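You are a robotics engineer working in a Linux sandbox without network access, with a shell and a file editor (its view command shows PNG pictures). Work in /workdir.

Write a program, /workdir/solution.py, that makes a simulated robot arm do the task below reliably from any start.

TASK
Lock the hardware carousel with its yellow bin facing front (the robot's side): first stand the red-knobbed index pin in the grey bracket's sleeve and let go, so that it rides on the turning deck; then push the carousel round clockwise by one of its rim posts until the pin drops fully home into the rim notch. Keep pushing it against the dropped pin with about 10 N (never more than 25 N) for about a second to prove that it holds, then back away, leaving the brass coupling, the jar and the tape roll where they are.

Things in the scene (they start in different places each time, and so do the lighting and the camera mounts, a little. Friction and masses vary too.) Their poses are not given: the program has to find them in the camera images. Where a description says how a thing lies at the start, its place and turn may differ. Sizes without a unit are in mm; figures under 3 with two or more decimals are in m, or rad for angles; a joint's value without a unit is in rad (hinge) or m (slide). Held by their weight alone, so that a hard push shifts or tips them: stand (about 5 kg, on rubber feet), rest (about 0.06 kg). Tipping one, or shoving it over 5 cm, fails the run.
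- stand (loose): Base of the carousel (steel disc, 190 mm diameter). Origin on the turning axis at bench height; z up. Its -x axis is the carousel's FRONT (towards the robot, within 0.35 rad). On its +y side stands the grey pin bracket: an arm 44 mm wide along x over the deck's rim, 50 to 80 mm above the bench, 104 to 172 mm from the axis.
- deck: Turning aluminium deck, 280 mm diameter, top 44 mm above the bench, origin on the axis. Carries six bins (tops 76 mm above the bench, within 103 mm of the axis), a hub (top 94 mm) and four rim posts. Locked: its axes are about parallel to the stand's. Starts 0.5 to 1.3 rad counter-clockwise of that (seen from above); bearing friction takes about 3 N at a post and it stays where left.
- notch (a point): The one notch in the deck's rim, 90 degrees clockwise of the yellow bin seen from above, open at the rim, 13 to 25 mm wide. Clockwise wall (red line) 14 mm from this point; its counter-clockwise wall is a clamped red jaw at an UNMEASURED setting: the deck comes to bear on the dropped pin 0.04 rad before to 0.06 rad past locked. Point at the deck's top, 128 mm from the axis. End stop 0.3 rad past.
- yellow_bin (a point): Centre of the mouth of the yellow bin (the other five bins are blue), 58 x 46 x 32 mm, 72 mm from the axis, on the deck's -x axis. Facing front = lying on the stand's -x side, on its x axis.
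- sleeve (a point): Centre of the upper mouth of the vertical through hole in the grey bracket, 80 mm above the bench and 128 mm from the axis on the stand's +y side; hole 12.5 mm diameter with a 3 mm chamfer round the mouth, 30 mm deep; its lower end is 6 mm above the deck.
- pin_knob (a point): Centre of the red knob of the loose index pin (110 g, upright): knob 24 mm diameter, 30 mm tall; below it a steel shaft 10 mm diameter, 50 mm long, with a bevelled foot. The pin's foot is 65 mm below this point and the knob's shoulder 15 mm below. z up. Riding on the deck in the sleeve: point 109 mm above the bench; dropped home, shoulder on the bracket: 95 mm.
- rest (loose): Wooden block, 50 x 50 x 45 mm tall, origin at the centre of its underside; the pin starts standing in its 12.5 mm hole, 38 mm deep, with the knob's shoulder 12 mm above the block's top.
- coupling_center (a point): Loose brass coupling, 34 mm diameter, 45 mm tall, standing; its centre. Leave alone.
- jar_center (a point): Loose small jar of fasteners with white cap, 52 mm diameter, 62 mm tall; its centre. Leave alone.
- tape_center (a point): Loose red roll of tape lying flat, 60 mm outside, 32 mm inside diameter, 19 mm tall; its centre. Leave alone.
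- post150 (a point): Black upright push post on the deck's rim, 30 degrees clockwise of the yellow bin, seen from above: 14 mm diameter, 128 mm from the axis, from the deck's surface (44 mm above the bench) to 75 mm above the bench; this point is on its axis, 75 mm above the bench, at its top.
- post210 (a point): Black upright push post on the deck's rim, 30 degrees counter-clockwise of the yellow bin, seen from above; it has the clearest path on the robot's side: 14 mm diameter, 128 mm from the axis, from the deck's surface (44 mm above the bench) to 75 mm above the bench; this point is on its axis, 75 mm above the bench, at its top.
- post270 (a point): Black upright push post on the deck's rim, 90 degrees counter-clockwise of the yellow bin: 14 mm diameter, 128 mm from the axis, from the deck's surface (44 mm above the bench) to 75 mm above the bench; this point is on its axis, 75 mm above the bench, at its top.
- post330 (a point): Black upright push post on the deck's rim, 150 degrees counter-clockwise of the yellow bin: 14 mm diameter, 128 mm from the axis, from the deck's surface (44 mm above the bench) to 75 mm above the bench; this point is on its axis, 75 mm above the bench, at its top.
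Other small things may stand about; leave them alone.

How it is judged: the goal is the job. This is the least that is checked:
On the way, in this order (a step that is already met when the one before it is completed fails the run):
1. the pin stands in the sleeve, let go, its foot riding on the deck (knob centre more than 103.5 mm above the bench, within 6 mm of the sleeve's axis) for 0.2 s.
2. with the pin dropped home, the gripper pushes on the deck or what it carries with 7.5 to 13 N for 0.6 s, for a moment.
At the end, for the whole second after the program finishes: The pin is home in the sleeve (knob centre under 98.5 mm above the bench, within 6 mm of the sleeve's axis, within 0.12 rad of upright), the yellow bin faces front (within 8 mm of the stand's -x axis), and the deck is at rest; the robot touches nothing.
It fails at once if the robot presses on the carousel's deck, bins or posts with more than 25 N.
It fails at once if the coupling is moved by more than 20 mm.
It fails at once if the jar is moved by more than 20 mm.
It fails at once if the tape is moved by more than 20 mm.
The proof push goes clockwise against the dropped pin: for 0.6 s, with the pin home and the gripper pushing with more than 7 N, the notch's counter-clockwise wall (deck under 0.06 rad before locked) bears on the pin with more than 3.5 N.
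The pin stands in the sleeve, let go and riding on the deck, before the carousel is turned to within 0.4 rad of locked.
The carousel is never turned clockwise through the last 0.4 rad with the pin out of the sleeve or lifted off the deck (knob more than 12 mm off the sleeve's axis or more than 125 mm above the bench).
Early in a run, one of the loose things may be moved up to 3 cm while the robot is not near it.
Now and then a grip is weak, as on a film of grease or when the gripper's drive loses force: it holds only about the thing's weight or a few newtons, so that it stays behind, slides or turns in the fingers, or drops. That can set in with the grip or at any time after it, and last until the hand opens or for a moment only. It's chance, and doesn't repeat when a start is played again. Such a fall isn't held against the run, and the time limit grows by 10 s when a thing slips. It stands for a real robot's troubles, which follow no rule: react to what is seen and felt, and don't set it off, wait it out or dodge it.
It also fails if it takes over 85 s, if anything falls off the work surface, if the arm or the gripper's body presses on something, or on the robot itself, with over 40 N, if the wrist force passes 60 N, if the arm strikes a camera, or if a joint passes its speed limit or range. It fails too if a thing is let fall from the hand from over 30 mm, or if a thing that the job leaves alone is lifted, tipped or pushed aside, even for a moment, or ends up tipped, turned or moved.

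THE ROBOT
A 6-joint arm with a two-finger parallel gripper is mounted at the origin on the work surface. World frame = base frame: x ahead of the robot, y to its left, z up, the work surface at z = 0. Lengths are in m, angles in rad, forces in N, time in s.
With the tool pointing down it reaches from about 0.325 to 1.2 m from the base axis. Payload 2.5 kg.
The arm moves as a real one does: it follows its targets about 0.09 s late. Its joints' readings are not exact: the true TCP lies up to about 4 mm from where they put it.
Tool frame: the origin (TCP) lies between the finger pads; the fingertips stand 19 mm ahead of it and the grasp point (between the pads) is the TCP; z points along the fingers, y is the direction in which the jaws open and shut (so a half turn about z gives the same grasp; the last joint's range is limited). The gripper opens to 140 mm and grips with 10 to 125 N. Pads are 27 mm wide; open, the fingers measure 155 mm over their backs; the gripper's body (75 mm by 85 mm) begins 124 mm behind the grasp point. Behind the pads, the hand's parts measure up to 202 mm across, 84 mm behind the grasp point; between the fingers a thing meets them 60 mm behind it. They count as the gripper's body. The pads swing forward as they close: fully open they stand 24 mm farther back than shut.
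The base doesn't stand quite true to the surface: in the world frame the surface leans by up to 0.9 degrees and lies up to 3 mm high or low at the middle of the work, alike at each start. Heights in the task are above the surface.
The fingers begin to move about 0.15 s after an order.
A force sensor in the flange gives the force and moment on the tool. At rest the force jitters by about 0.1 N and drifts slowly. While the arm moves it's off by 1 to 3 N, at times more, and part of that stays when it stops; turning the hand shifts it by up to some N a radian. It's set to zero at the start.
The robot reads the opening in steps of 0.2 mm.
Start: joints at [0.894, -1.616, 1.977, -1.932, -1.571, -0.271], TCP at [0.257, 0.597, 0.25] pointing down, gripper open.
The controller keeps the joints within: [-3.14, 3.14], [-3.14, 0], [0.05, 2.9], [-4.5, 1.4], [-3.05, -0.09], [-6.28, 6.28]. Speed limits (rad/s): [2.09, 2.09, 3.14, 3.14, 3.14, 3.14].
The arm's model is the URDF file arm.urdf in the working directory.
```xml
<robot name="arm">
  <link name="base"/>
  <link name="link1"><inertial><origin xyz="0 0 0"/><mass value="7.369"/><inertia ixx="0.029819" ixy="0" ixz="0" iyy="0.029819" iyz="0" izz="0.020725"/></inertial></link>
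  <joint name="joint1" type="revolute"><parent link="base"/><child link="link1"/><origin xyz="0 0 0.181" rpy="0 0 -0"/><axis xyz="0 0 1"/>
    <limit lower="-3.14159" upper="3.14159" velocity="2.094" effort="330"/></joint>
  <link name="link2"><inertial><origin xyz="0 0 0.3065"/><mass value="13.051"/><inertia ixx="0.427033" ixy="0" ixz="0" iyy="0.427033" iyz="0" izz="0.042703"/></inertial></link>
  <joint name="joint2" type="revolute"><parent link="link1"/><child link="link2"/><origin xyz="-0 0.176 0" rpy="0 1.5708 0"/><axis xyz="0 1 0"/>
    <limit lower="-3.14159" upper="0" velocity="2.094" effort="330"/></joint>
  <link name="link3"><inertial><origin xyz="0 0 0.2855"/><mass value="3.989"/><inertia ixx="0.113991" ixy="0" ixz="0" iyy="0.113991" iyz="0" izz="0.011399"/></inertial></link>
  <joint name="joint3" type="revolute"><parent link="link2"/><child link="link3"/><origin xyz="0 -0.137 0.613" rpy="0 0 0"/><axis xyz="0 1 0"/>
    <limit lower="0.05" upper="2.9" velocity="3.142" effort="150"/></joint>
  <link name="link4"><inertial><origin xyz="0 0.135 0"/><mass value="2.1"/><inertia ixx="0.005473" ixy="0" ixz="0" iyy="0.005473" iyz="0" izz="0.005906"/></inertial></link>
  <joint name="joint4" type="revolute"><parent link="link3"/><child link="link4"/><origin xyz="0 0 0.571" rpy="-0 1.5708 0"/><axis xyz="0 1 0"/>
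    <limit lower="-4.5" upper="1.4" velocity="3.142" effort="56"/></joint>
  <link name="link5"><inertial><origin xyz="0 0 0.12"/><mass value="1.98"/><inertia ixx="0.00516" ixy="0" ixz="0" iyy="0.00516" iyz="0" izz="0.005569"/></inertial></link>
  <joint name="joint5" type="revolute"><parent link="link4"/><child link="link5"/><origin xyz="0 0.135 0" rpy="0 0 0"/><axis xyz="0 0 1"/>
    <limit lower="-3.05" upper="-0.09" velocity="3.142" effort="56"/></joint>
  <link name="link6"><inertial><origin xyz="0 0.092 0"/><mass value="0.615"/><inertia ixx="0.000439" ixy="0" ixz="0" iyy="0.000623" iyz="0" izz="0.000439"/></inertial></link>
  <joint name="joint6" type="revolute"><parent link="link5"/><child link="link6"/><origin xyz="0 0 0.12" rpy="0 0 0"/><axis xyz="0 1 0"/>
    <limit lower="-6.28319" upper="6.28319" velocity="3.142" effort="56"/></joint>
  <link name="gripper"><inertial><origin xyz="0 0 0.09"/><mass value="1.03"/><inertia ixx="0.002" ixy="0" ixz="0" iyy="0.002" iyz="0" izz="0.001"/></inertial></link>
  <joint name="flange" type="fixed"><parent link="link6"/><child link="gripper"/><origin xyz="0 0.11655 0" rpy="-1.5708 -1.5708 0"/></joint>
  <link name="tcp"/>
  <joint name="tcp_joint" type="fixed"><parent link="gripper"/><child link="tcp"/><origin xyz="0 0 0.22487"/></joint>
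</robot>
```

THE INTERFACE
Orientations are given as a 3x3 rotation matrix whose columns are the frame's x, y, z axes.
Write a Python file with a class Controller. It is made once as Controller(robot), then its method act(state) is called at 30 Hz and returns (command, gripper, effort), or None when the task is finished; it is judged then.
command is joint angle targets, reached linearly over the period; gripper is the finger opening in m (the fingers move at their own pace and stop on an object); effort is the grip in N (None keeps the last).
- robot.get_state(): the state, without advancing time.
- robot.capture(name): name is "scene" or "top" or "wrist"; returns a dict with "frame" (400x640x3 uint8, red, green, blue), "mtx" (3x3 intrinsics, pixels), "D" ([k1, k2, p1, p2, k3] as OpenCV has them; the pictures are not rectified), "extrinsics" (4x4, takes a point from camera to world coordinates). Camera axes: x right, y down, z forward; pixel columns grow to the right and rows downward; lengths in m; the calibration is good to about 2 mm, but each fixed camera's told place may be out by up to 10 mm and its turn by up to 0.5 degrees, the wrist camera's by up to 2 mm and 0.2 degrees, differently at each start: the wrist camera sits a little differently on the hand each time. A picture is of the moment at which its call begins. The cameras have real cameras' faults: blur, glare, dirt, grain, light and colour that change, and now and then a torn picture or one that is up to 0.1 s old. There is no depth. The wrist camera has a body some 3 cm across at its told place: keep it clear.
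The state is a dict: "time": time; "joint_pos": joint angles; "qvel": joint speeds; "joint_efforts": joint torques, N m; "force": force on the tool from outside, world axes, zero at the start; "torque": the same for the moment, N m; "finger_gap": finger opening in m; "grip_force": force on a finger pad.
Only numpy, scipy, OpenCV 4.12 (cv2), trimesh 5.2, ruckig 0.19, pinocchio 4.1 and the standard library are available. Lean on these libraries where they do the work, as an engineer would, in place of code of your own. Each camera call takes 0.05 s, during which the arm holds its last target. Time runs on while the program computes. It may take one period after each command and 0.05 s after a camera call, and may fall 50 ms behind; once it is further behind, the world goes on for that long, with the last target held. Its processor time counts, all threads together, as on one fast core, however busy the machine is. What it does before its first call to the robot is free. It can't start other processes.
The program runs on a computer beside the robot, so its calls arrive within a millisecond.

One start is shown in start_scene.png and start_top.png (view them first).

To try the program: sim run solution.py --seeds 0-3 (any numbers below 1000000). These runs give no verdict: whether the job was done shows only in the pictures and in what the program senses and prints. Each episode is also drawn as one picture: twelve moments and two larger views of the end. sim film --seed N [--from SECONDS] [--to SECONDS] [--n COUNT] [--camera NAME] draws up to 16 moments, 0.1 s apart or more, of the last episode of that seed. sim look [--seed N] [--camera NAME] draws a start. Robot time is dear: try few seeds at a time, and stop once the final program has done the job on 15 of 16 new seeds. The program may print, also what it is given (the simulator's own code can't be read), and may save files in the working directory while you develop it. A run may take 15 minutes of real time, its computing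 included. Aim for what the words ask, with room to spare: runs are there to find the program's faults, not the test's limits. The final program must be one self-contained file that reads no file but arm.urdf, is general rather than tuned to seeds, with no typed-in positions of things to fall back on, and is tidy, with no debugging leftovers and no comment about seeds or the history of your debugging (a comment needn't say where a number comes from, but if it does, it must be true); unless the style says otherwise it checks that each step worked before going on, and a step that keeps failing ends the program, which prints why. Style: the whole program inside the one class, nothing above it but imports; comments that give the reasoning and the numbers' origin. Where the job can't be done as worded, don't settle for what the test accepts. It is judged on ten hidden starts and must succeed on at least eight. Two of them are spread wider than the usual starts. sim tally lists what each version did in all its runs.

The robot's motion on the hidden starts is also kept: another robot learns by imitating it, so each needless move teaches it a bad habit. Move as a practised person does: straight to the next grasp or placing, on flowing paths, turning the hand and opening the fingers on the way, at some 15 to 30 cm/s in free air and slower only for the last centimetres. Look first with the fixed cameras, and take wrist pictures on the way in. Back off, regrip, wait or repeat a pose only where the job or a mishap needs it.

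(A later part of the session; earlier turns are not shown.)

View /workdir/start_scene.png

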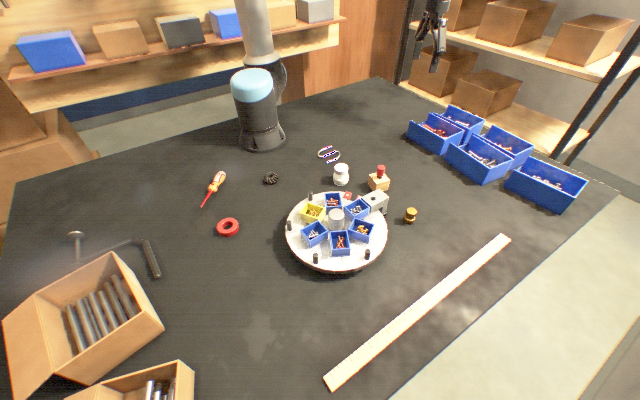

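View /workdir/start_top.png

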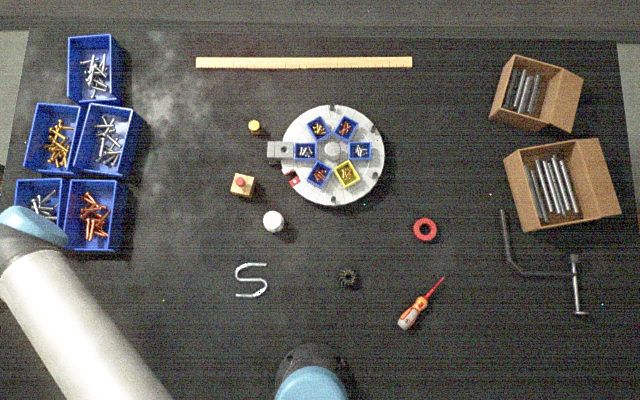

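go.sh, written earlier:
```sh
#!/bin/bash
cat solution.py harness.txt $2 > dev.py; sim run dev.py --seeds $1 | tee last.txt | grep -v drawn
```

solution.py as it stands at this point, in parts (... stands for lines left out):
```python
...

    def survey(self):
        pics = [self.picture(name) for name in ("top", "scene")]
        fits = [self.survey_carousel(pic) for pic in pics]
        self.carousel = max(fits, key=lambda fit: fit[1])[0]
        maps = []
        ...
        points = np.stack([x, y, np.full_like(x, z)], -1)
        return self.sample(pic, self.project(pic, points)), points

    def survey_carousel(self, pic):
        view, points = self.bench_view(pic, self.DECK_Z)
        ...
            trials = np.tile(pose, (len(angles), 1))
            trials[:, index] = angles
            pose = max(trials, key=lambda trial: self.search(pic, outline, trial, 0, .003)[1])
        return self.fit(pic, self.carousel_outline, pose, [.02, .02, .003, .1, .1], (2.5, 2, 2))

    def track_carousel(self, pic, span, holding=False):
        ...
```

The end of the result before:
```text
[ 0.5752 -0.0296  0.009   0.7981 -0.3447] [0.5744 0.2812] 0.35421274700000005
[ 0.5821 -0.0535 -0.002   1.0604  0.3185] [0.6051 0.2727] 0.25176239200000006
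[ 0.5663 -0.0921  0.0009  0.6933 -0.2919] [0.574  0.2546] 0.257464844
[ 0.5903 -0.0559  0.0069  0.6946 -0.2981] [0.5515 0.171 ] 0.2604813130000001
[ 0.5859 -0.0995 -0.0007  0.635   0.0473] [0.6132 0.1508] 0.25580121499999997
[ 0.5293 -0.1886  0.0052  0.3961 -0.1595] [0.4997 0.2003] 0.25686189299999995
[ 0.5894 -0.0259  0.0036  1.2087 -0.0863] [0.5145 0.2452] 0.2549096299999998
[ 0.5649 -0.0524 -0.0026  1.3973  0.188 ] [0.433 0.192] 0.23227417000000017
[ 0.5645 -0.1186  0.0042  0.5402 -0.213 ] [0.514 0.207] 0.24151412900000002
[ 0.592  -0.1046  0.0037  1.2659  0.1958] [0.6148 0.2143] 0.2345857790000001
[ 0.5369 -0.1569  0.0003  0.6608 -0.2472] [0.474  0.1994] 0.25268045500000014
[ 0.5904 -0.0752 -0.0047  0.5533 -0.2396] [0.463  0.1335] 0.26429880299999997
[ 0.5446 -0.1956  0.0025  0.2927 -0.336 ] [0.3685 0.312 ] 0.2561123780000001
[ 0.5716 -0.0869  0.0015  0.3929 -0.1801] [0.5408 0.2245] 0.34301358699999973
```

```bash
cd /workdir; sed -i 's/\[.02, .02, .003, .1, .1\]/[.02, .02, 1e-4, .1, .1]/' solution.py; ./go.sh 0-1; python - <<'E'
from off import *
ims=[]
for f in last(): show(f,ims,('survey_carousel',))
grid(ims,6,'a.png')
L=load(last()[0])[0]
for st,p,t,n,o in L: print(f"{st['time']:.2f} {n:7}",(p[:3]*1000).round(1),round(p[3],3),((t-p[:3])*1000).round(1),st['force'].round(1),round(st['finger_gap'],4),round(st['grip_force'],1))
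E
```

View /workdir/a.png

```text
seed 0: ran (17.61 s, 0.31 s of it while the program computed)
  peaks (forces smoothed over 0.04 s; joint_speed as a share of its limit): {'wrist_N': 8.46, 'joint_speed': 0.63}
  printed:
    pin height 0.11298386968306393 0.7647058823529411
    left 0.12640897064586998
    pin height 0.09685116341814244 0.8823529411764706
    runs/217902988.pkl
seed 1: ran (22.77 s, 0.11 s of it while the program computed)
  peaks (forces smoothed over 0.04 s; joint_speed as a share of its limit): {'wrist_N': 14.08, 'joint_speed': 0.46}
  printed:
    pin height 0.11101324966027272 1.0
    left -0.032483538504860965
    pin height 0.09766431570285067 1.0
    runs/217907755.pkl
2 run
 2.08 wrist track_carousel   carousel [ 0.5792 -0.0249  0.0005  0.8037 -0.3456] q=0.24 
 2.08 wrist track_pin        pin_outl [0.565  0.282  0.0719 0.     0.    ] q=0.31 
 2.59 wrist track_pin        pin_outl [0.5682 0.2862 0.072  0.     0.    ] q=0.51 
 3.38 wrist track_held       pin_outl [0.5723 0.2863 0.0722 0.0613 0.0101] q=0.31 [3.9858 0.1455 5.7508]
 4.86 wrist track_carousel   carousel [ 0.5827 -0.0432  0.0048  0.8052 -0.3414] q=0.54 
 5.41 wrist track_carousel   carousel [ 0.5829 -0.0449  0.0017  0.819  -0.3352] q=0.86 
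 5.41 wrist track_held       pin_outl [0.6202 0.0762 0.1606 0.0613 0.0585] q=0.77 [-1.4516  1.0978  6.8054]
 7.31 wrist track_pin        pin_outl [ 0.6249  0.0727  0.1102 -0.      0.    ] q=0.79 
 8.79 wrist track_carousel   carousel [ 0.5831 -0.046   0.0021  0.8368 -0.3352] q=0.66 
 9.47 scene pin_height       bracket_ [ 0.5747 -0.0419  0.0021  0.8368 -0.3366] q=0.89 
 9.47 scene pin_height       pin_outl [0.6168 0.0787 0.1151 0.     0.    ] q=0.76 
14.53 scene pin_height       bracket_ [ 0.5748 -0.0421  0.0021  0.8368 -0.3366] q=0.86 
14.53 scene pin_height       pin_outl [ 0.617   0.0787  0.0989  0.     -0.    ] q=0.88 
 1.98 wrist track_carousel   carousel [ 0.5675 -0.1066 -0.      1.0603  0.3171] q=0.00 
 1.98 wrist track_pin        pin_outl [ 0.6012  0.2831  0.0715 -0.      0.    ] q=0.77 
 2.62 wrist track_pin        pin_outl [0.6011 0.2829 0.0713 0.     0.    ] q=0.85 
 3.58 wrist track_held       pin_outl [0.6001 0.2822 0.0694 0.7171 0.0376] q=0.61 [-1.2649 -0.0584  7.8535]
 5.12 wrist track_carousel   carousel [ 0.6021 -0.0593  0.0008  1.064   0.3292] q=0.71 
 5.71 wrist track_carousel   carousel [ 0.6025 -0.0597  0.001   1.0678  0.3211] q=0.83 
 5.71 wrist track_held       pin_outl [0.5605 0.0622 0.1583 0.7171 0.0348] q=0.70 [-1.093  -0.2009  7.2296]
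10.57 wrist track_pin        pin_outl [0.5634 0.0626 0.1097 0.     0.    ] q=0.87 
12.06 wrist track_carousel   carousel [ 0.6019 -0.0609  0.0016  1.0777  0.3211] q=0.77 
12.74 scene pin_height       bracket_ [ 0.6084 -0.0664  0.0016  1.0777  0.3205] q=0.97 
12.74 scene pin_height       pin_outl [ 0.5682  0.0553  0.1126 -0.     -0.    ] q=1.00 
19.69 scene pin_height       bracket_ [ 0.6083 -0.0664  0.0016  1.0777  0.3209] q=0.92 
19.69 scene pin_height       pin_outl [ 0.5682  0.0553  0.0993 -0.     -0.    ] q=1.00 
0.00 pick    [256.6 597.2 250.2] 1.165 [-0.  0.  0.] [0. 0. 0.] 0.1401 0.0
0.44 pick    [256.8 597.  249.9] 1.164 [-0.2  0.2  0.3] [-0.3 -0.   0.1] 0.1401 0.0
0.47 pick    [257.4 596.4 249.2] 1.162 [-0.8  0.8  1. ] [-0.  -0.1 -0.2] 0.1401 0.0
0.51 pick    [258.6 595.3 247.8] 1.158 [-1.9  1.9  2.3] [-0.4  0.3  0.1] 0.1401 0.0
0.54 pick    [260.5 593.4 245.8] 1.152 [-3.5  3.5  4. ] [-0.7  0.4  0.1] 0.1401 0.0
0.57 pick    [263.2 590.7 243.4] 1.142 [-5.7  5.8  5.9] [-1.1  1.4 -0.3] 0.1376 0.0
0.61 pick    [266.9 587.1 240.8] 1.129 [-8.3  8.4  7.4] [-1.3  1.2  0.7] 0.1302 0.0
0.64 pick    [271.4 582.6 238.1] 1.114 [-11.1  11.3   8.4] [-1.4  2.2  0.9] 0.1218 0.0
0.68 pick    [276.8 577.2 235.4] 1.095 [-14.1  14.1   8.8] [-2.6  1.9  0.2] 0.1134 0.0
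0.71 pick    [282.9 571.2 232.8] 1.074 [-16.9  16.8   9.1] [-2.5  1.2  0.4] 0.1051 0.0
0.74 pick    [289.5 564.7 230.1] 1.051 [-19.3  19.2   9.1] [-2.7  1.  -0.3] 0.0969 0.0
0.78 pick    [296.4 557.8 227.4] 1.027 [-21.2  21.1   9.1] [-2.3  1.6  0.6] 0.0886 0.0
0.81 pick    [303.5 550.8 224.8] 1.002 [-22.6  22.5   9.1] [-1.6  0.5 -0.4] 0.0802 0.0
0.84 pick    [310.6 543.7 222.1] 0.978 [-23.4  23.3   9. ] [-0.2 -0.1 -0.3] 0.0719 0.0
0.88 pick    [317.7 536.7 219.4] 0.953 [-23.8  23.7   9. ] [ 0.1  0.3 -0.8] 0.0635 0.0
0.91 pick    [324.8 529.6 216.8] 0.928 [-23.9  23.8   9. ] [ 0.4 -0.6 -1.1] 0.0564 0.0
0.94 pick    [331.9 522.6 214.1] 0.904 [-24.   23.9   9. ] [ 0.5 -1.3 -0.8] 0.0552 0.0
0.97 pick    [339.  515.6 211.4] 0.879 [-24.   23.9   9. ] [-0.  -0.5 -0.4] 0.055 0.0
1.01 pick    [346.1 508.5 208.8] 0.855 [-23.9  23.9   9. ] [ 2.2  0.2 -0.5] 0.055 0.0
1.04 pick    [353.3 501.5 206.1] 0.83 [-23.9  23.9   9. ] [1.8 0.4 0.6] 0.055 0.0
1.07 pick    [360.4 494.5 203.4] 0.805 [-23.9  23.9   9. ] [1.6 0.7 0.2] 0.055 0.0
1.11 pick    [367.5 487.4 200.8] 0.781 [-23.9  23.9   9. ] [ 2.2  0.1 -0.4] 0.055 0.0
1.14 pick    [374.6 480.4 198.1] 0.756 [-23.9  23.9   9. ] [2.5 0.  0.1] 0.055 0.0
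1.18 pick    [381.7 473.4 195.4] 0.731 [-23.9  23.9   9. ] [ 2.6 -1.5 -0. ] 0.055 0.0
1.21 pick    [388.8 466.3 192.8] 0.707 [-23.9  23.9   9. ] [ 3.6  0.3 -0.5] 0.055 0.0
1.24 pick    [395.9 459.3 190.1] 0.682 [-23.9  23.9   9. ] [ 1.8 -0.1 -0.1] 0.055 0.0
1.27 pick    [403.  452.2 187.4] 0.657 [-23.9  23.9   9. ] [ 2.2 -1.1  0.1] 0.055 0.0
1.31 pick    [410.1 445.2 184.8] 0.633 [-23.9  23.9   9. ] [ 1.2 -0.5 -0.7] 0.055 0.0
1.34 pick    [417.2 438.2 182.1] 0.608 [-23.9  23.9   9. ] [ 2.6 -0.8 -1.5] 0.055 0.0
1.38 pick    [424.3 431.1 179.4] 0.584 [-23.9  23.9   9.1] [ 3.2 -0.1 -1.3] 0.055 0.0
1.41 pick    [431.4 424.1 176.8] 0.559 [-23.8  23.9   9.1] [ 3.3 -0.4 -0.6] 0.055 0.0
1.44 pick    [438.5 417.1 174.1] 0.534 [-23.9  23.9   9.1] [ 4.  -2.9 -0.3] 0.055 0.0
1.48 pick    [445.6 410.  171.4] 0.51 [-23.9  23.9   9. ] [ 3.8 -1.5  0.2] 0.055 0.0
1.51 pick    [452.7 403.  168.8] 0.485 [-23.9  23.9   9. ] [ 4.9 -1.6 -0.6] 0.055 0.0
1.54 pick    [459.8 395.9 166.4] 0.46 [-23.9  23.9   8.8] [ 3.7 -1.2 -0.2] 0.055 0.0
1.57 pick    [466.9 388.9 164.4] 0.436 [-23.9  23.9   8.1] [ 3.7 -1.8 -0.1] 0.055 0.0
1.61 pick    [474.  381.9 163. ] 0.411 [-23.9  23.9   6.9] [ 4.5 -1.   0.5] 0.055 0.0
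1.64 pick    [481.2 374.8 162.3] 0.387 [-24.   23.9   5.1] [ 5.3 -2.4  1.4] 0.055 0.0
1.68 pick    [488.3 367.8 162. ] 0.362 [-24.   23.8   3.3] [ 4.4 -3.3 -0.8] 0.055 0.0
1.71 pick    [495.4 360.8 162. ] 0.337 [-24.1  23.8   1.7] [ 5.5 -2.5 -1.2] 0.055 0.0
1.74 pick    [502.5 353.7 162. ] 0.313 [-24.1  23.8   0.7] [ 5.5 -2.6 -0.7] 0.055 0.0
1.77 pick    [509.6 346.7 162. ] 0.288 [-24.1  23.8   0.2] [ 4.6 -2.1 -1.1] 0.055 0.0
1.81 pick    [516.7 339.7 162. ] 0.263 [-24.1  23.8  -0.1] [ 4.7 -2.8 -1.1] 0.055 0.0
1.84 pick    [523.8 332.6 162. ] 0.239 [-24.   23.8  -0.1] [ 5.3 -3.6 -0.5] 0.055 0.0
1.88 pick    [530.9 325.6 162. ] 0.214 [-24.   23.8  -0.1] [ 5.8 -3.9 -0.1] 0.055 0.0
1.91 pick    [537.9 318.6 162. ] 0.19 [-23.9  23.8  -0. ] [ 6.  -4.4  0. ] 0.055 0.0
1.94 pick    [544.8 311.8 162. ] 0.166 [-23.6  23.5  -0. ] [ 6.9 -4.1 -0.5] 0.055 0.0
1.98 pick    [551.2 305.5 162. ] 0.144 [-23.   22.9  -0. ] [ 5.8 -5.2 -0. ] 0.055 0.0
2.01 pick    [557.  299.7 162. ] 0.123 [-21.8  21.7  -0. ] [ 6.4 -5.2  0.1] 0.055 0.0
2.04 pick    [562.1 294.7 162. ] 0.106 [-20.  20.  -0.] [ 7.3 -4.8 -0.5] 0.055 0.0
2.08 pick    [566.3 290.5 162. ] 0.092 [-17.7  17.7   0. ] [ 6.4 -5.6 -0.3] 0.055 0.0
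2.16 pick    [569.6 287.3 161.7] 0.081 [-9.3  9.4  0.4] [ 7.4 -6.4 -0.5] 0.055 0.0
2.19 pick    [572.  284.9 161. ] 0.075 [-9.3  9.3  1. ] [ 4.6 -4.3 -0. ] 0.055 0.0
2.23 pick    [573.5 283.4 159.6] 0.071 [-8.1  8.   2.3] [ 5.  -5.4  0.3] 0.055 0.0
2.26 pick    [574.4 282.6 157.4] 0.069 [-6.1  6.1  4.2] [ 6.7 -5.6  0.9] 0.055 0.0
2.29 pick    [574.8 282.2 154.4] 0.068 [-4.   4.1  6.6] [ 7.1 -5.6  0.9] 0.055 0.0
2.33 pick    [575.  282.  150.9] 0.068 [-2.2  2.4  9.1] [ 7.1 -6.   1.2] 0.055 0.0
2.36 pick    [575. 282. 147.] 0.067 [-0.8  1.2 11.1] [ 6.6 -6.1  0.6] 0.055 0.0
2.39 pick    [575. 282. 143.] 0.067 [-0.1  0.5 12.5] [ 6.4 -6.4  0.5] 0.055 0.0
2.42 pick    [575. 282. 139.] 0.066 [ 0.2  0.2 13.2] [ 6.5 -5.8  0.5] 0.055 0.0
2.46 pick    [575. 282. 135.] 0.066 [ 0.3  0.1 13.6] [ 6.4 -5.6  0.2] 0.055 0.0
2.49 pick    [575. 282. 131.] 0.065 [ 0.3  0.  13.6] [ 5.7 -6.  -0.5] 0.055 0.0
2.52 pick    [575. 282. 127.] 0.065 [ 0.2 -0.  13.6] [ 5.6 -6.   0.4] 0.055 0.0
2.56 pick    [575.  282.  123.1] 0.064 [ 0.1  0.  13.5] [ 6.4 -5.7  0.6] 0.055 0.0
2.59 pick    [574.9 282.  119.5] 0.064 [ 0.1 -0.  13.1] [ 5.8 -5.7  0.1] 0.055 0.0
2.67 pick    [574.7 282.2 116. ] 0.064 [-0.1 -0.3  8.3] [ 5.9 -5.5 -1.8] 0.055 0.0
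2.71 pick    [574.3 282.5 112.4] 0.064 [ 0.4 -0.6 10.1] [ 6.1 -5.5  0.7] 0.055 0.0
2.74 pick    [573.7 282.8 108.5] 0.064 [ 1.2 -0.7 11.7] [ 6.7 -5.2  0.4] 0.055 0.0
2.77 pick    [573.2 283.1 104.5] 0.063 [ 1.7 -0.9 12.7] [ 7.  -5.4 -0.1] 0.055 0.0
2.81 pick    [572.6 283.4 100.5] 0.063 [ 1.9 -1.  13.2] [ 6.6 -6.   0.3] 0.055 0.0
2.84 pick    [572.1 283.8  96.5] 0.063 [ 1.9 -1.  13.5] [ 6.3 -6.   0.4] 0.055 0.0
2.88 pick    [571.6 284.1  92.5] 0.063 [ 1.9 -1.  13.5] [ 6.7 -6.1  0.1] 0.055 0.0
2.91 pick    [571.  284.4  88.7] 0.063 [ 1.9 -1.1 13.4] [ 6.9 -6.3  0.1] 0.055 0.0
2.94 pick    [570.5 284.7  85.2] 0.062 [ 1.9 -1.1 12.9] [ 7.2 -5.2  0.3] 0.055 0.0
2.98 pick    [570.  285.   82.3] 0.062 [ 1.9 -1.1 11.8] [ 6.6 -5.7  0. ] 0.055 0.0
3.01 pick    [569.4 285.3  80.1] 0.062 [ 1.8 -1.1 10.1] [ 5.4 -6.6 -0.1] 0.055 0.0
3.04 pick    [568.9 285.7  78.9] 0.062 [ 1.8 -1.1  7.9] [ 6.5 -5.4  0.3] 0.055 0.0
3.08 pick    [568.4 286.   78.2] 0.062 [ 1.6 -1.1  5.4] [ 6.7 -5.2 -0.5] 0.055 0.0
3.11 pick    [568.3 286.1  78. ] 0.061 [ 1.1 -1.   3.2] [ 6.9 -5.1 -1.1] 0.055 0.0
3.14 pick    [568.2 286.2  78. ] 0.061 [ 0.6 -0.7  1.5] [ 6.2 -6.2 -0.9] 0.055 0.0
3.17 pick    [568.2 286.2  78. ] 0.061 [ 0.1 -0.4  0.5] [ 6.  -5.9 -1. ] 0.055 0.0
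3.21 pick    [568.2 286.2  78. ] 0.061 [-0.1 -0.2  0. ] [ 6.  -6.  -0.5] 0.055 0.0
3.24 pick    [568.2 286.2  78. ] 0.061 [-0.2 -0.1 -0.1] [ 6.2 -5.9  0.1] 0.0527 0.0
3.27 pick    [568.2 286.2  78. ] 0.061 [-0.1 -0.  -0.1] [ 6.4 -5.8  0.1] 0.0451 0.0
3.31 pick    [568.2 286.2  78. ] 0.061 [-0.1 -0.  -0.1] [ 6.5 -6.   0.1] 0.0369 0.0
3.34 pick    [568.2 286.2  78. ] 0.061 [-0.1 -0.  -0.1] [ 6.3 -6.   0.2] 0.0285 0.0
3.38 insert  [568.2 286.2  78. ] 0.061 [ 0.  0. -0.] [  6.7 -10.5   5.1] 0.0217 41.2
3.46 insert  [568.2 286.2  78.3] 0.061 [ 0.2  0.  -0.1] [ 5.9 -5.7  2.8] 0.0217 40.6
3.49 insert  [568.2 286.2  79. ] 0.061 [ 0.2  0.  -0.8] [ 5.9 -5.7  2.4] 0.0217 40.6
3.52 insert  [568.2 286.2  80.3] 0.061 [ 0.1  0.  -2.1] [ 6.4 -5.5  0.4] 0.0217 40.4
3.56 insert  [568.2 286.2  82.6] 0.061 [-0.   0.  -4.2] [ 6.2 -6.1 -1.7] 0.0217 40.3
3.59 insert  [568.2 286.2  85.7] 0.061 [-0.2 -0.  -6.8] [ 6.1 -5.5 -2.2] 0.0217 40.3
3.62 insert  [568.2 286.2  89.7] 0.061 [-0.3 -0.1 -9.7] [ 6.  -6.2 -3.3] 0.0217 40.3
3.66 insert  [568.2 286.2  94.5] 0.061 [ -0.4  -0.1 -12.7] [ 6.  -6.1 -3.3] 0.0217 40.3
3.69 insert  [568.2 286.2 100.2] 0.061 [ -0.4  -0.1 -15.6] [ 6.1 -6.  -3.1] 0.0217 40.3
3.73 insert  [568.2 286.2 106.4] 0.061 [ -0.5  -0.1 -18.2] [ 5.5 -5.9 -3.1] 0.0217 40.3
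3.76 insert  [568.2 286.2 113. ] 0.061 [ -0.5  -0.1 -20.3] [ 6.6 -5.9 -2.5] 0.0217 40.3
3.79 insert  [568.2 286.2 119.6] 0.061 [ -0.5  -0.1 -21.7] [ 6.2 -6.4 -2.5] 0.0217 40.3
3.83 insert  [568.2 286.2 126.3] 0.061 [ -0.4  -0.1 -22.4] [ 7.1 -5.9 -2.2] 0.0217 40.3
3.86 insert  [568.2 286.2 133. ] 0.061 [ -0.3  -0.1 -22.8] [ 6.4 -5.8 -2.1] 0.0217 40.3
3.89 insert  [568.2 286.2 139.6] 0.061 [ -0.2  -0.1 -22.8] [ 6.7 -5.6 -2.5] 0.0217 40.3
3.92 insert  [568.3 286.1 146. ] 0.061 [ -0.2  -0.  -22.5] [ 5.6 -5.3 -2.1] 0.0217 40.3
3.96 insert  [568.3 285.9 151.9] 0.061 [ -0.2   0.2 -21.7] [ 6.  -5.2 -1.8] 0.0217 40.3
3.99 insert  [568.5 285.3 157.1] 0.061 [ -0.3   0.8 -20.3] [ 5.9 -4.8 -0.6] 0.0217 40.3
4.03 insert  [568.8 284.2 161.5] 0.061 [ -0.5   1.8 -18.2] [ 5.9 -4.7 -1. ] 0.0217 40.3
4.06 insert  [569.4 282.3 165. ] 0.061 [ -1.    3.5 -15.6] [ 6.2 -5.4  0.2] 0.0217 40.3
4.09 insert  [570.2 279.5 167.6] 0.061 [ -1.5   5.8 -12.8] [ 6.2 -5.2 -0.4] 0.0217 40.3
4.12 insert  [571.3 275.9 169.3] 0.061 [-2.3  8.4 -9.8] [ 6.2 -5.8 -0.6] 0.0217 40.3
4.16 insert  [572.6 271.4 170.2] 0.061 [-3.1 11.3 -6.8] [ 6.  -5.6 -0.6] 0.0217 40.3
4.19 insert  [574.2 265.9 170.6] 0.061 [-3.9 14.3 -4.3] [ 6.1 -4.9 -0.2] 0.0217 40.3
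4.22 insert  [576.  259.6 170.8] 0.061 [-4.8 17.3 -2.3] [ 6.3 -5.   0.1] 0.0217 40.3
4.26 insert  [578.1 252.4 170.8] 0.061 [-5.7 20.3 -0.9] [ 6.3 -4.9 -0. ] 0.0217 40.3
4.29 insert  [580.5 244.4 170.8] 0.061 [-6.6 23.2 -0.3] [ 5.5 -3.9 -0.7] 0.0217 40.3
4.33 insert  [583.1 235.7 170.8] 0.061 [-7.5 26.   0. ] [ 4.9 -4.  -1.1] 0.0217 40.3
4.36 insert  [585.8 226.5 170.8] 0.061 [-8.2 28.3  0.1] [ 5.6 -4.3 -2. ] 0.0217 40.3
4.39 insert  [588.5 217.  170.8] 0.061 [-8.7 30.1  0.1] [ 5.1 -3.5 -1.6] 0.0217 40.3
4.42 insert  [591.3 207.4 170.8] 0.061 [-9.2 31.3  0. ] [ 5.2 -4.5 -1.5] 0.0217 40.3
4.46 insert  [594.2 197.9 170.8] 0.061 [-9.4 32.  -0. ] [ 6.9 -4.3 -1.9] 0.0217 40.3
4.49 insert  [597.  188.3 170.8] 0.061 [-9.5 32.4 -0.1] [ 6.4 -4.5 -1.9] 0.0217 40.3
4.53 insert  [599.8 178.7 170.8] 0.061 [-9.5 32.5 -0.1] [ 6.7 -4.4 -1.8] 0.0217 40.3
4.56 insert  [602.6 169.1 170.8] 0.061 [-9.5 32.5 -0.1] [ 6.9 -4.1 -2.3] 0.0217 40.3
4.59 insert  [605.4 159.5 170.8] 0.061 [-9.5 32.5 -0.1] [ 6.6 -5.5 -2.3] 0.0217 40.3
4.62 insert  [608.2 150.  170.8] 0.061 [-9.5 32.3 -0.1] [ 7.1 -6.2 -1.4] 0.0217 40.3
4.66 insert  [610.9 140.9 170.8] 0.061 [-9.3 31.9 -0.1] [ 6.7 -6.2 -1.6] 0.0217 40.3
4.69 insert  [613.4 132.3 170.8] 0.061 [-9.1 31.  -0.1] [ 5.7 -6.8 -0.9] 0.0217 40.3
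4.72 insert  [615.8 124.3 170.8] 0.061 [-8.6 29.5 -0.1] [ 6.4 -5.9 -1.5] 0.0217 40.3
4.76 insert  [617.8 117.2 170.8] 0.061 [-8.  27.4 -0.1] [ 6.2 -6.9 -1.2] 0.0217 40.3
4.79 insert  [619.7 111.  170.8] 0.061 [-7.3 24.9 -0.1] [ 5.9 -6.6 -1.9] 0.0217 40.3
4.83 insert  [621.2 105.7 170.8] 0.061 [-6.5 22.1 -0.1] [ 6.8 -6.6 -2.2] 0.0217 40.3
4.86 insert  [622.5 101.2 170.7] 0.061 [-5.6 19.2 -0.1] [ 6.9 -7.6 -1.7] 0.0217 40.3
4.94 insert  [623.3  97.4 170.5] 0.061 [-2.7 10.3  0.2] [ 7.2 -7.  -1.1] 0.0217 40.3
4.97 insert  [623.6  94.2 169.8] 0.061 [-2.3 10.9  0.8] [ 5.8 -4.8 -1.6] 0.0217 40.3
5.01 insert  [623.6  91.3 169. ] 0.061 [-1.5 10.8  1.5] [ 6.7 -5.4 -1.3] 0.0217 40.3
5.04 insert  [623.3  88.5 168.2] 0.061 [-0.5 10.2  2.1] [ 6.7 -6.1 -1.1] 0.0217 40.3
5.08 insert  [623.1  85.8 167.7] 0.061 [0.2 9.7 2.2] [ 6.7 -6.5 -1.6] 0.0217 40.3
5.11 insert  [622.8  83.2 167.5] 0.061 [0.6 9.3 1.7] [ 5.7 -5.8 -1.7] 0.0217 40.3
5.14 insert  [622.6  80.9 167.5] 0.061 [0.8 8.7 1. ] [ 5.4 -6.3 -3. ] 0.0217 40.3
5.17 insert  [622.3  79.2 167.5] 0.061 [0.8 7.7 0.4] [ 5.8 -6.8 -1.9] 0.0217 40.3
5.21 insert  [622.1  78.1 167.5] 0.061 [0.7 6.2 0.1] [ 6.2 -6.5 -1.9] 0.0217 40.3
5.24 insert  [621.8  77.5 167.5] 0.061 [ 0.7  4.5 -0.1] [ 6.5 -6.5 -1.5] 0.0217 40.3
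5.28 insert  [621.6  77.3 167.5] 0.061 [ 0.6  2.8 -0.2] [ 6.2 -6.7 -1.5] 0.0217 40.3
5.31 insert  [621.6  77.3 167.5] 0.061 [ 0.4  1.5 -0.2] [ 6.7 -6.4 -2.1] 0.0217 40.3
< truncated lines 184-330 >
...0 2.0
10.49 turn    [ 540.3 -169.7   76.1] 1.03 [ 9.1 -2.8  0.1] [ 4.8 -1.8 -2.2] -0.0 2.0
10.53 turn    [ 537.7 -168.7   76.1] 1.009 [ 9.1 -3.   0.2] [ 4.5 -1.8 -1.5] -0.0 2.0
10.56 turn    [ 535.2 -167.8   76.1] 0.988 [ 9.  -3.2  0.2] [ 5.3 -1.5 -1.6] -0.0 2.0
10.59 turn    [ 532.6 -166.7   76.1] 0.967 [ 9.  -3.4  0.2] [ 5.1 -1.5 -1.1] -0.0 2.0
10.62 turn    [ 530.1 -165.7   76.1] 0.946 [ 8.9 -3.6  0.2] [ 5.7 -2.5 -1.2] -0.0 2.0
10.66 turn    [ 527.7 -164.5   76.1] 0.926 [ 8.8 -3.8  0.2] [ 6.  -3.2 -0.8] -0.0 2.0
10.69 turn    [ 525.2 -163.4   76.1] 0.905 [ 8.8 -4.   0.3] [ 6.1 -2.6 -0.2] -0.0 2.0
10.72 turn    [ 522.8 -162.1   76.1] 0.884 [ 8.7 -4.2  0.3] [ 5.6 -3.1 -0.6] -0.0 2.0
10.76 turn    [ 520.4 -160.8   76.1] 0.863 [ 8.6 -4.4  0.3] [ 4.5 -3.7  0.2] -0.0 2.1
10.79 turn    [ 518.  -159.5   76.1] 0.842 [ 8.5 -4.6  0.3] [ 4.1 -4.5 -0.3] -0.0 2.1
10.82 turn    [ 515.6 -158.1   76.1] 0.821 [ 8.5 -4.8  0.3] [ 5.1 -4.7 -0.5] -0.0 2.1
10.86 turn    [ 513.3 -156.7   76.1] 0.801 [ 8.4 -5.   0.3] [ 4.8 -4.3 -0.4] -0.0 2.1
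10.89 turn    [ 511.  -155.2   76.1] 0.78 [ 8.3 -5.2  0.4] [ 5.9 -4.7  0. ] -0.0 2.1
10.93 turn    [ 508.8 -153.7   76.1] 0.759 [ 8.2 -5.3  0.4] [ 5.4 -5.4 -0.5] -0.0 2.1
10.96 turn    [ 506.5 -152.1   76.1] 0.738 [ 8.1 -5.5  0.4] [ 6.2 -4.8 -0.1] -0.0 2.2
10.99 turn    [ 504.4 -150.5   76.1] 0.717 [ 8.  -5.7  0.4] [ 5.1 -5.3  0.1] -0.0 2.2
11.03 turn    [ 502.2 -148.9   76.1] 0.696 [ 7.8 -5.9  0.4] [ 5.2 -6.3  1.2] -0.0 2.2
11.06 turn    [ 500.1 -147.1   76.1] 0.676 [ 7.7 -6.1  0.4] [ 5.4 -5.8  1.2] -0.0 2.2
11.09 turn    [ 498.  -145.4   76.1] 0.655 [ 7.6 -6.2  0.4] [ 4.9 -7.3  0.9] -0.0 2.3
11.12 turn    [ 495.9 -143.6   76.1] 0.634 [ 7.5 -6.4  0.4] [ 4.1 -7.   1.5] -0.0 2.3
11.16 turn    [ 493.9 -141.8   76.1] 0.613 [ 7.4 -6.5  0.4] [ 3.9 -6.1  0.7] -0.0 2.3
11.19 turn    [ 491.9 -139.9   76.1] 0.592 [ 7.3 -6.7  0.5] [ 3.7 -6.6  1.3] -0.0 2.3
11.22 turn    [ 490.  -138.    76.1] 0.571 [ 7.1 -6.9  0.5] [ 4.3 -7.3  2.1] -0.0 2.3
11.26 turn    [ 488.1 -136.    76.1] 0.551 [ 7.  -7.1  0.5] [ 3.4 -8.6  2.6] -0.0 2.4
11.29 turn    [ 486.3 -134.    76.1] 0.53 [ 6.8 -7.2  0.5] [ 3.  -8.8  2.6] -0.0 2.4
11.32 turn    [ 484.4 -132.    76.1] 0.509 [ 6.7 -7.4  0.5] [ 2.2 -9.3  2.6] -0.0 2.5
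11.36 turn    [ 482.7 -129.9   76.1] 0.488 [ 6.5 -7.5  0.5] [ 3.2 -9.1  2.8] -0.0 2.4
11.39 turn    [ 481.1 -128.    76.1] 0.469 [ 6.2 -7.5  0.5] [ 3.3 -9.2  2.9] -0.0 2.4
11.43 turn    [ 479.6 -126.1   76.1] 0.451 [ 5.9 -7.3  0.5] [  3.7 -10.1   1.4] -0.0 2.4
11.46 turn    [ 478.3 -124.4   76.1] 0.434 [ 5.5 -7.1  0.5] [ 4.  -9.3  2.7] -0.0 2.4
11.49 turn    [ 477.1 -122.7   76.1] 0.419 [ 5.  -6.7  0.5] [ 3.2 -8.   2. ] -0.0 2.2
11.53 turn    [ 476.  -121.2   76.1] 0.404 [ 4.6 -6.4  0.5] [ 3.5 -8.4  2.8] -0.0 2.2
11.56 turn    [ 475.  -119.7   76.1] 0.39 [ 4.3 -6.1  0.5] [ 3.3 -8.6  3.5] -0.0 2.2
11.59 turn    [ 474.  -118.3   76.1] 0.377 [ 3.9 -5.7  0.4] [ 3.2 -8.3  3.7] -0.0 2.2
11.62 turn    [ 473.2 -117.    76.1] 0.365 [ 3.6 -5.4  0.4] [ 3.3 -8.9  3.8] -0.0 2.2
11.66 turn    [ 472.4 -115.7   76.1] 0.354 [ 3.3 -5.2  0.4] [ 3.8 -9.2  4. ] -0.0 2.2
11.69 turn    [ 471.6 -114.6   76.1] 0.343 [ 3.  -4.9  0.4] [ 3.8 -9.3  3.9] -0.0 2.1
11.72 turn    [ 471.  -113.5   76.1] 0.334 [ 2.8 -4.6  0.4] [ 4.2 -9.2  3.9] -0.0 2.1
11.76 turn    [ 470.4 -112.4   76.1] 0.324 [ 2.6 -4.4  0.4] [ 3.7 -9.3  3.7] -0.0 2.1
11.79 turn    [ 469.8 -111.5   76.1] 0.316 [ 2.4 -4.1  0.4] [ 3.8 -8.9  3. ] -0.0 2.1
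11.82 turn    [ 469.3 -110.6   76.1] 0.308 [ 2.2 -3.9  0.4] [ 3.3 -9.1  3.4] -0.0 2.1
11.86 turn    [ 468.8 -109.7   76.1] 0.3 [ 2.1 -3.7  0.4] [ 3.4 -9.3  3.2] -0.0 2.1
11.89 turn    [ 468.3 -108.9   76.1] 0.293 [ 1.9 -3.5  0.4] [ 4.6 -9.6  2.7] -0.0 2.1
11.93 turn    [ 467.9 -108.1   76.1] 0.287 [ 1.8 -3.3  0.4] [ 4.1 -9.4  3.7] -0.0 2.1
11.96 turn    [ 467.6 -107.4   76.1] 0.281 [ 1.7 -3.2  0.4] [ 4.5 -9.1  2.9] -0.0 2.1
11.99 turn    [ 467.2 -106.8   76.1] 0.275 [ 1.5 -3.   0.4] [ 4.1 -9.   3. ] -0.0 2.1
12.03 turn    [ 466.9 -106.2   76.1] 0.27 [ 1.4 -2.8  0.4] [ 3.6 -9.8  2.9] -0.0 2.1
12.06 turn    [ 466.6 -105.6   76.1] 0.265 [ 1.3 -2.7  0.3] [ 3.8 -8.6  2.8] -0.0 2.0
12.09 turn    [ 466.3 -105.    76.1] 0.26 [ 1.3 -2.6  0.3] [ 4.3 -9.1  3. ] -0.0 2.1
12.12 turn    [ 466.1 -104.5   76.1] 0.256 [ 1.2 -2.4  0.3] [ 4.1 -9.3  3.3] -0.0 2.0
12.16 turn    [ 465.8 -104.    76.1] 0.251 [ 1.1 -2.3  0.3] [ 4.2 -9.   2.6] -0.0 2.1
12.19 turn    [ 465.6 -103.6   76.1] 0.248 [ 1.  -2.2  0.3] [ 3.8 -9.3  2.9] -0.0 2.0
12.22 turn    [ 465.4 -103.2   76.1] 0.244 [ 1.  -2.1  0.3] [ 3.5 -9.   3.6] -0.0 2.1
12.26 turn    [ 465.2 -102.8   76.1] 0.241 [ 0.9 -2.   0.3] [ 3.5 -8.4  3.2] -0.0 2.0
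12.29 turn    [ 465.  -102.4   76.1] 0.238 [ 0.8 -1.9  0.3] [ 3.3 -8.9  3.2] -0.0 2.0
12.32 turn    [ 464.9 -102.1   76.1] 0.235 [ 0.8 -1.8  0.3] [ 3.7 -8.6  3.1] -0.0 2.1
12.36 turn    [ 464.7 -101.7   76.1] 0.232 [ 0.8 -1.7  0.3] [ 3.8 -8.8  3.1] -0.0 2.0
12.39 turn    [ 464.6 -101.4   76.1] 0.229 [ 0.7 -1.6  0.3] [ 3.2 -9.1  3.3] -0.0 2.0
12.43 turn    [ 464.4 -101.1   76.1] 0.227 [ 0.7 -1.6  0.3] [ 3.4 -9.   3.1] -0.0 2.0
12.46 turn    [ 464.3 -100.9   76.1] 0.225 [ 0.6 -1.5  0.3] [ 3.4 -8.9  3.1] -0.0 2.0
12.49 turn    [ 464.2 -100.6   76.1] 0.223 [ 0.6 -1.4  0.3] [ 3.9 -8.9  3.4] -0.0 2.0
12.53 turn    [ 464.1 -100.4   76.1] 0.221 [ 0.6 -1.4  0.3] [ 3.8 -9.   3.1] -0.0 2.0
12.56 turn    [ 464.1 -100.4   76.1] 0.221 [ 0.4 -1.1  0.3] [ 3.7 -8.9  3.3] -0.0 2.0
12.59 turn    [ 464.1 -100.4   76.1] 0.221 [ 0.3 -0.8  0.3] [ 3.9 -8.8  3. ] -0.0 2.0
12.62 turn    [ 464.1 -100.4   76.1] 0.221 [ 0.2 -0.6  0.3] [ 4.1 -8.7  2.9] -0.0 1.9
12.66 turn    [ 464.1 -100.4   76.1] 0.221 [ 0.2 -0.5  0.3] [ 4.3 -8.9  3.3] -0.0 1.9
12.69 turn    [ 464.1 -100.4   76.1] 0.221 [ 0.2 -0.5  0.3] [ 3.9 -9.1  2.9] -0.0 2.0
12.72 turn    [ 464.1 -100.4   76.1] 0.221 [ 0.2 -0.5  0.3] [ 4.  -8.9  2.9] -0.0 2.0
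12.76 turn    [ 464.1 -100.4   76.1] 0.221 [ 0.2 -0.5  0.3] [ 4.1 -9.1  3. ] -0.0 2.0
12.79 turn    [ 464.1 -100.4   76.1] 0.221 [ 0.2 -0.5  0.3] [ 4.1 -8.9  2.9] -0.0 2.0
12.82 turn    [ 464.1 -100.4   76.1] 0.221 [ 0.2 -0.5  0.3] [ 4.1 -9.   2.9] -0.0 1.9
12.86 turn    [ 464.1 -100.4   76.1] 0.221 [ 0.2 -0.5  0.3] [ 4.  -9.   2.8] -0.0 1.9
12.89 turn    [ 464.1 -100.4   76.1] 0.221 [ 0.2 -0.5  0.3] [ 4. -9.  3.] -0.0 1.9
12.93 turn    [ 464.1 -100.4   76.1] 0.221 [ 0.2 -0.5  0.3] [ 4.  -8.9  3. ] -0.0 1.9
12.96 turn    [ 464.1 -100.4   76.1] 0.221 [ 0.2 -0.5  0.3] [ 4.1 -9.   3.1] -0.0 1.9
12.99 turn    [ 464.1 -100.4   76.1] 0.221 [ 0.2 -0.5  0.3] [ 4.1 -9.   3.3] -0.0 1.9
13.03 turn    [ 464.1 -100.4   76.1] 0.221 [ 0.2 -0.5  0.3] [ 4.  -9.1  3. ] -0.0 1.9
13.06 turn    [ 464.1 -100.4   76.1] 0.221 [ 0.2 -0.5  0.3] [ 4.  -9.   2.9] -0.0 1.9
13.09 turn    [ 464.1 -100.4   76.1] 0.221 [ 0.1 -0.5  0.3] [ 3.9 -8.9  3. ] -0.0 1.9
13.12 turn    [ 464.1 -100.4   76.1] 0.221 [ 0.2 -0.5  0.3] [ 4.  -9.   3.1] -0.0 1.9
13.16 turn    [ 464.1 -100.4   76.1] 0.221 [ 0.1 -0.5  0.3] [ 3.9 -9.   3.1] -0.0 1.9
13.19 turn    [ 464.1 -100.4   76.1] 0.221 [ 0.2 -0.5  0.3] [ 4.3 -8.9  2.7] -0.0 1.9
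13.22 turn    [ 464.1 -100.4   76.1] 0.221 [ 0.2 -0.5  0.3] [ 4.1 -9.2  2.8] -0.0 1.9
13.26 turn    [ 464.1 -100.4   76.1] 0.221 [ 0.2 -0.5  0.3] [ 4.3 -9.   2.8] -0.0 1.9
13.29 turn    [ 464.1 -100.4   76.1] 0.221 [ 0.2 -0.5  0.3] [ 4.1 -8.9  2.9] -0.0 1.9
13.32 turn    [ 464.1 -100.4   76.1] 0.221 [ 0.2 -0.5  0.3] [ 4.1 -9.   2.7] -0.0 1.9
13.36 turn    [ 464.1 -100.4   76.1] 0.221 [ 0.2 -0.5  0.3] [ 4.1 -8.8  2.8] -0.0 1.9
13.39 turn    [ 464.1 -100.4   76.1] 0.221 [ 0.1 -0.5  0.3] [ 4.3 -9.   3. ] -0.0 1.9
13.43 turn    [ 464.1 -100.4   76.1] 0.221 [ 0.2 -0.5  0.3] [ 4.1 -9.   2.9] -0.0 1.9
13.46 turn    [ 464.1 -100.4   76.1] 0.221 [ 0.2 -0.5  0.3] [ 4.  -8.9  2.8] -0.0 1.9
13.49 turn    [ 464.1 -100.4   76.1] 0.221 [ 0.2 -0.5  0.3] [ 4.  -8.9  2.9] -0.0 1.9
13.53 turn    [ 464.1 -100.4   76.1] 0.221 [ 0.2 -0.5  0.3] [ 4.2 -9.1  3. ] -0.0 1.9
13.56 turn    [ 464.1 -100.4   76.1] 0.221 [ 0.1 -0.5  0.3] [ 4. -9.  3.] -0.0 1.9
13.59 turn    [ 464.1 -100.4   76.1] 0.221 [ 0.2 -0.5  0.3] [ 4.  -8.9  2.9] -0.0 1.9
13.62 turn    [ 464.1 -100.4   76.1] 0.221 [ 0.1 -0.5  0.3] [ 4.  -9.   2.9] -0.0 1.9
13.66 turn    [ 464.1 -100.4   76.1] 0.221 [ 0.1 -0.5  0.3] [ 4.2 -9.   3. ] -0.0 1.9
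13.69 turn    [ 464.1 -100.4   76.1] 0.221 [ 0.1 -0.5  0.3] [ 4.2 -8.7  3.1] -0.0 1.9
13.72 turn    [ 464.1 -100.4   76.1] 0.221 [ 0.1 -0.5  0.3] [ 3.7 -9.   3. ] -0.0 1.9
13.76 turn    [ 464.1 -100.4   76.1] 0.221 [ 0.2 -0.5  0.3] [ 4.  -8.9  2.9] -0.0 1.9
13.79 turn    [ 464.1 -100.4   76.1] 0.221 [ 0.1 -0.5  0.3] [ 3.9 -8.9  2.9] -0.0 1.9
13.82 turn    [ 464.1 -100.4   76.1] 0.221 [ 0.1 -0.5  0.3] [ 4.  -8.9  3.1] -0.0 1.9
13.86 turn    [ 464.1 -100.4   76.1] 0.221 [ 0.2 -0.5  0.3] [ 3.9 -9.1  2.9] -0.0 1.9
13.89 turn    [ 464.1 -100.4   76.1] 0.221 [ 0.1 -0.5  0.3] [ 4.1 -8.8  2.8] -0.0 1.9
13.93 turn    [ 464.1 -100.4   76.1] 0.221 [ 0.1 -0.5  0.3] [ 4.1 -9.   3.2] -0.0 1.9
13.96 turn    [ 464.1 -100.4   76.1] 0.221 [ 0.1 -0.5  0.3] [ 3.8 -8.9  3.2] -0.0 1.9
13.99 turn    [ 464.1 -100.4   76.1] 0.221 [ 0.1 -0.5  0.3] [ 4.  -9.   3.1] -0.0 1.9
14.03 turn    [ 464.1 -100.4   76.1] 0.221 [ 0.1 -0.5  0.3] [ 4.  -8.9  3. ] -0.0 1.9
14.06 turn    [ 464.1 -100.4   76.1] 0.221 [ 0.1 -0.5  0.3] [ 3.9 -8.8  3. ] -0.0 1.9
14.09 turn    [ 464.1 -100.4   76.1] 0.221 [ 0.1 -0.5  0.3] [ 3.9 -8.9  2.9] -0.0 1.9
14.12 turn    [ 464.1 -100.4   76.1] 0.221 [ 0.1 -0.5  0.3] [ 3.9 -8.9  2.9] -0.0 1.9
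14.16 turn    [ 464.1 -100.4   76.1] 0.221 [ 0.1 -0.5  0.3] [ 4.1 -8.9  3. ] -0.0 1.9
14.19 turn    [ 464.1 -100.4   76.1] 0.221 [ 0.1 -0.5  0.3] [ 3.9 -9.   3.1] -0.0 1.9
14.22 turn    [ 464.1 -100.4   76.1] 0.221 [ 0.1 -0.5  0.3] [ 4.  -8.7  3. ] -0.0 1.9
14.26 turn    [ 464.1 -100.4   76.1] 0.221 [ 0.1 -0.5  0.3] [ 3.9 -8.9  3. ] -0.0 1.9
14.29 turn    [ 464.1 -100.4   76.1] 0.221 [ 0.1 -0.5  0.3] [ 4.  -8.7  2.9] -0.0 1.9
14.32 turn    [ 464.1 -100.4   76.1] 0.221 [ 0.1 -0.5  0.3] [ 4.1 -8.8  3. ] -0.0 1.9
14.36 turn    [ 464.1 -100.4   76.1] 0.221 [ 0.1 -0.5  0.3] [ 3.8 -8.9  2.9] -0.0 1.9
14.39 turn    [ 464.1 -100.4   76.1] 0.221 [ 0.1 -0.5  0.3] [ 3.9 -8.8  3. ] -0.0 1.9
14.43 turn    [ 464.1 -100.4   76.1] 0.221 [ 0.1 -0.5  0.3] [ 3.9 -8.9  2.9] -0.0 1.9
14.46 turn    [ 464.1 -100.4   76.1] 0.221 [ 0.1 -0.5  0.3] [ 4. -9.  3.] -0.0 1.9
14.49 turn    [ 464.1 -100.4   76.1] 0.221 [ 0.1 -0.5  0.3] [ 4.  -8.8  3. ] -0.0 1.9
14.53 turn    [ 464.2 -100.8   76.1] 0.224 [ 0.  -0.1  0.3] [ 3.8 -8.9  3.2] -0.0 1.8
14.61 turn    [ 464.4 -101.1   76.1] 0.226 [-0.1  0.2  0.3] [ 4.1 -8.9  2.7] -0.0 1.9
14.64 turn    [ 464.5 -101.4   76.1] 0.229 [-0.3  0.4  0.3] [ 4.4 -8.1  2.1] -0.0 1.5
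14.68 turn    [ 464.7 -101.7   76.1] 0.231 [-0.3  0.6  0.2] [ 5.3 -6.2  1.1] -0.0 0.8
14.71 turn    [ 464.8 -102.    76.1] 0.234 [-0.4  0.8  0.2] [ 5.9 -4.7  0. ] -0.0 0.1
14.74 turn    [ 465.  -102.3   76.1] 0.237 [-0.4  0.9  0.1] [ 5.8 -4.5 -0.5] -0.0 0.0
14.78 turn    [ 465.1 -102.6   76.1] 0.239 [-0.5  1.   0. ] [ 6.1 -4.4  0. ] -0.0 0.0
14.81 turn    [ 465.3 -102.9   76.1] 0.242 [-0.5  1.   0. ] [ 6.1 -4.2  0.3] -0.0 0.0
14.84 turn    [ 465.4 -103.2   76.1] 0.245 [-0.5  1.   0. ] [ 5.6 -4.4 -0.3] -0.0 0.0
14.88 turn    [ 465.6 -103.5   76.1] 0.247 [-0.5  1.   0. ] [ 5.9 -4.7 -0.3] -0.0 0.0
14.91 turn    [ 465.7 -103.8   76.1] 0.25 [-0.5  1.   0. ] [ 5.5 -4.7 -0.4] -0.0 0.0
14.94 turn    [ 465.9 -104.1   76.1] 0.252 [-0.5  1.   0. ] [ 5.6 -4.6 -0.2] -0.0 0.0
14.97 turn    [ 466.  -104.4   76.1] 0.255 [-0.5  1.  -0. ] [ 5.5 -4.  -0.2] -0.0 0.0
15.01 turn    [ 466.2 -104.7   76.1] 0.258 [-0.5  1.  -0. ] [ 5.3 -4.2 -0.2] -0.0 0.0
15.04 turn    [ 466.3 -105.1   76.1] 0.26 [-0.5  1.   0. ] [ 5.2 -4.2 -0.1] -0.0 0.0
15.07 turn    [ 466.5 -105.4   76.1] 0.263 [-0.5  1.  -0. ] [ 5.4 -4.2  0.3] -0.0 0.0
15.11 turn    [ 466.6 -105.7   76.1] 0.265 [-0.5  1.   0. ] [ 5.4 -3.9  0.2] -0.0 0.0
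15.14 turn    [ 466.8 -106.    76.1] 0.268 [-0.5  1.  -0. ] [ 4.8 -3.9 -0.1] -0.0 0.0
15.18 turn    [ 466.9 -106.3   76.1] 0.271 [-0.5  1.   0. ] [ 5.2 -4.   0.2] -0.0 0.0
15.21 turn    [ 467.1 -106.6   76.1] 0.273 [-0.5  1.  -0. ] [ 5.3 -4.3  0.2] -0.0 0.0
15.24 turn    [ 467.1 -106.6   76.1] 0.273 [-0.4  0.7  0. ] [ 5.8 -3.8 -0.1] -0.0 0.0
15.28 turn    [ 467.1 -106.6   76.1] 0.273 [-0.2  0.4  0. ] [ 5.6 -4.2 -0.2] -0.0 0.0
15.31 turn    [ 467.1 -106.6   76.1] 0.273 [-0.1  0.2  0. ] [ 5.5 -4.3 -0.2] -0.0 0.0
15.34 turn    [ 467.1 -106.6   76.1] 0.273 [-0.   0.1  0. ] [ 5.4 -4.2 -0.3] -0.0 0.0
15.38 turn    [ 467.1 -106.6   76.1] 0.273 [0. 0. 0.] [ 5.6 -4.2 -0.2] -0.0 0.0
15.41 turn    [ 467.1 -106.6   76.1] 0.273 [ 0. -0. -0.] [ 5.5 -4.2 -0. ] -0.0 0.0
15.44 turn    [ 467.1 -106.6   76.1] 0.273 [ 0. -0.  0.] [ 5.3 -4.1 -0.2] -0.0 0.0
15.47 turn    [ 467.1 -106.6   76.1] 0.273 [ 0. -0. -0.] [ 5.5 -4.2 -0.4] -0.0 0.0
15.51 turn    [ 467.1 -106.6   76.1] 0.273 [-0. -0. -0.] [ 5.4 -4.2 -0.3] -0.0 0.0
15.54 turn    [ 467.1 -106.6   76.1] 0.273 [ 0. -0. -0.] [ 5.4 -4.1 -0.2] -0.0 0.0
15.57 turn    [ 467.1 -106.6   76.1] 0.273 [ 0. -0. -0.] [ 5.4 -4.2  0. ] -0.0 0.0
15.61 turn    [ 467.1 -106.6   76.1] 0.273 [-0.  0. -0.] [ 5.3 -4.2 -0.3] -0.0 0.0
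15.64 turn    [ 467.1 -106.6   76.1] 0.273 [-0.  0. -0.] [ 5.5 -4.2 -0.2] -0.0 0.0
15.68 turn    [ 467.1 -106.6   76.1] 0.273 [-0. -0. -0.] [ 5.6 -4.2 -0.1] -0.0 0.0
15.71 turn    [ 467.1 -106.6   76.4] 0.273 [ 0.  -0.  -0.3] [ 5.6 -4.  -0.1] -0.0 0.0
15.74 turn    [ 467.1 -106.6   77.1] 0.273 [ 0.  0. -1.] [ 5.6 -4.2 -0.3] -0.0 0.0
15.78 turn    [ 467.1 -106.6   78.4] 0.273 [-0.   0.  -2.3] [ 5.4 -4.  -0.7] -0.0 0.0
15.81 turn    [ 467.1 -106.6   80.7] 0.273 [-0.1  0.  -4.3] [ 5.4 -4.3 -0.7] -0.0 0.0
15.84 turn    [ 467.1 -106.6   83.8] 0.273 [-0.1  0.1 -6.8] [ 5.4 -3.9 -1.1] -0.0 0.0
15.88 turn    [ 467.1 -106.6   87.8] 0.273 [-0.2  0.1 -9.6] [ 5.6 -3.9 -1.3] -0.0 0.0
15.91 turn    [ 467.1 -106.6   92.5] 0.273 [ -0.2   0.1 -12.4] [ 5.7 -3.3 -2. ] -0.0 0.0
15.94 turn    [ 467.1 -106.6   97.8] 0.273 [ -0.3   0.2 -15. ] [ 5.9 -3.6 -1.9] -0.0 0.0
15.97 turn    [ 467.1 -106.6  103.5] 0.273 [ -0.3   0.2 -17. ] [ 5.6 -3.5 -1.9] -0.0 0.0
16.01 turn    [ 467.1 -106.6  109.2] 0.273 [ -0.3   0.2 -18.4] [ 5.1 -3.9 -0.4] -0.0 0.0
16.04 turn    [ 467.1 -106.6  114.8] 0.273 [ -0.3   0.2 -19. ] [ 6.2 -4.9 -0.8] -0.0 0.0
16.07 turn    [ 467.1 -106.6  120.1] 0.273 [ -0.2   0.1 -18.9] [ 6.2 -4.3 -0.4] -0.0 0.0
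16.11 turn    [ 467.1 -106.6  124.8] 0.273 [ -0.1   0.1 -17.9] [ 5.6 -4.3  0.2] -0.0 0.0
16.14 turn    [ 467.1 -106.6  128.7] 0.273 [ -0.    0.  -16.2] [ 6.2 -4.1 -0.4] -0.0 0.0
16.18 turn    [ 467.1 -106.6  131.7] 0.273 [  0.1  -0.  -13.9] [ 5.5 -4.2  0.4] -0.0 0.0
16.21 turn    [ 467.1 -106.6  133.9] 0.273 [  0.2  -0.1 -11.2] [ 5.6 -4.8  0.1] -0.0 0.0
16.24 turn    [ 467.1 -106.6  135.2] 0.273 [ 0.2 -0.1 -8.3] [ 6.  -4.5  0.7] -0.0 0.0
16.27 turn    [ 467.1 -106.6  135.8] 0.273 [ 0.3 -0.2 -5.5] [ 5.9 -4.4  0.6] -0.0 0.0
16.31         [ 467.1 -106.6  135.8] 0.273 [ 0.3 -0.2 -3. ] [ 5.3 -4.8  0.9] -0.0 0.0
```

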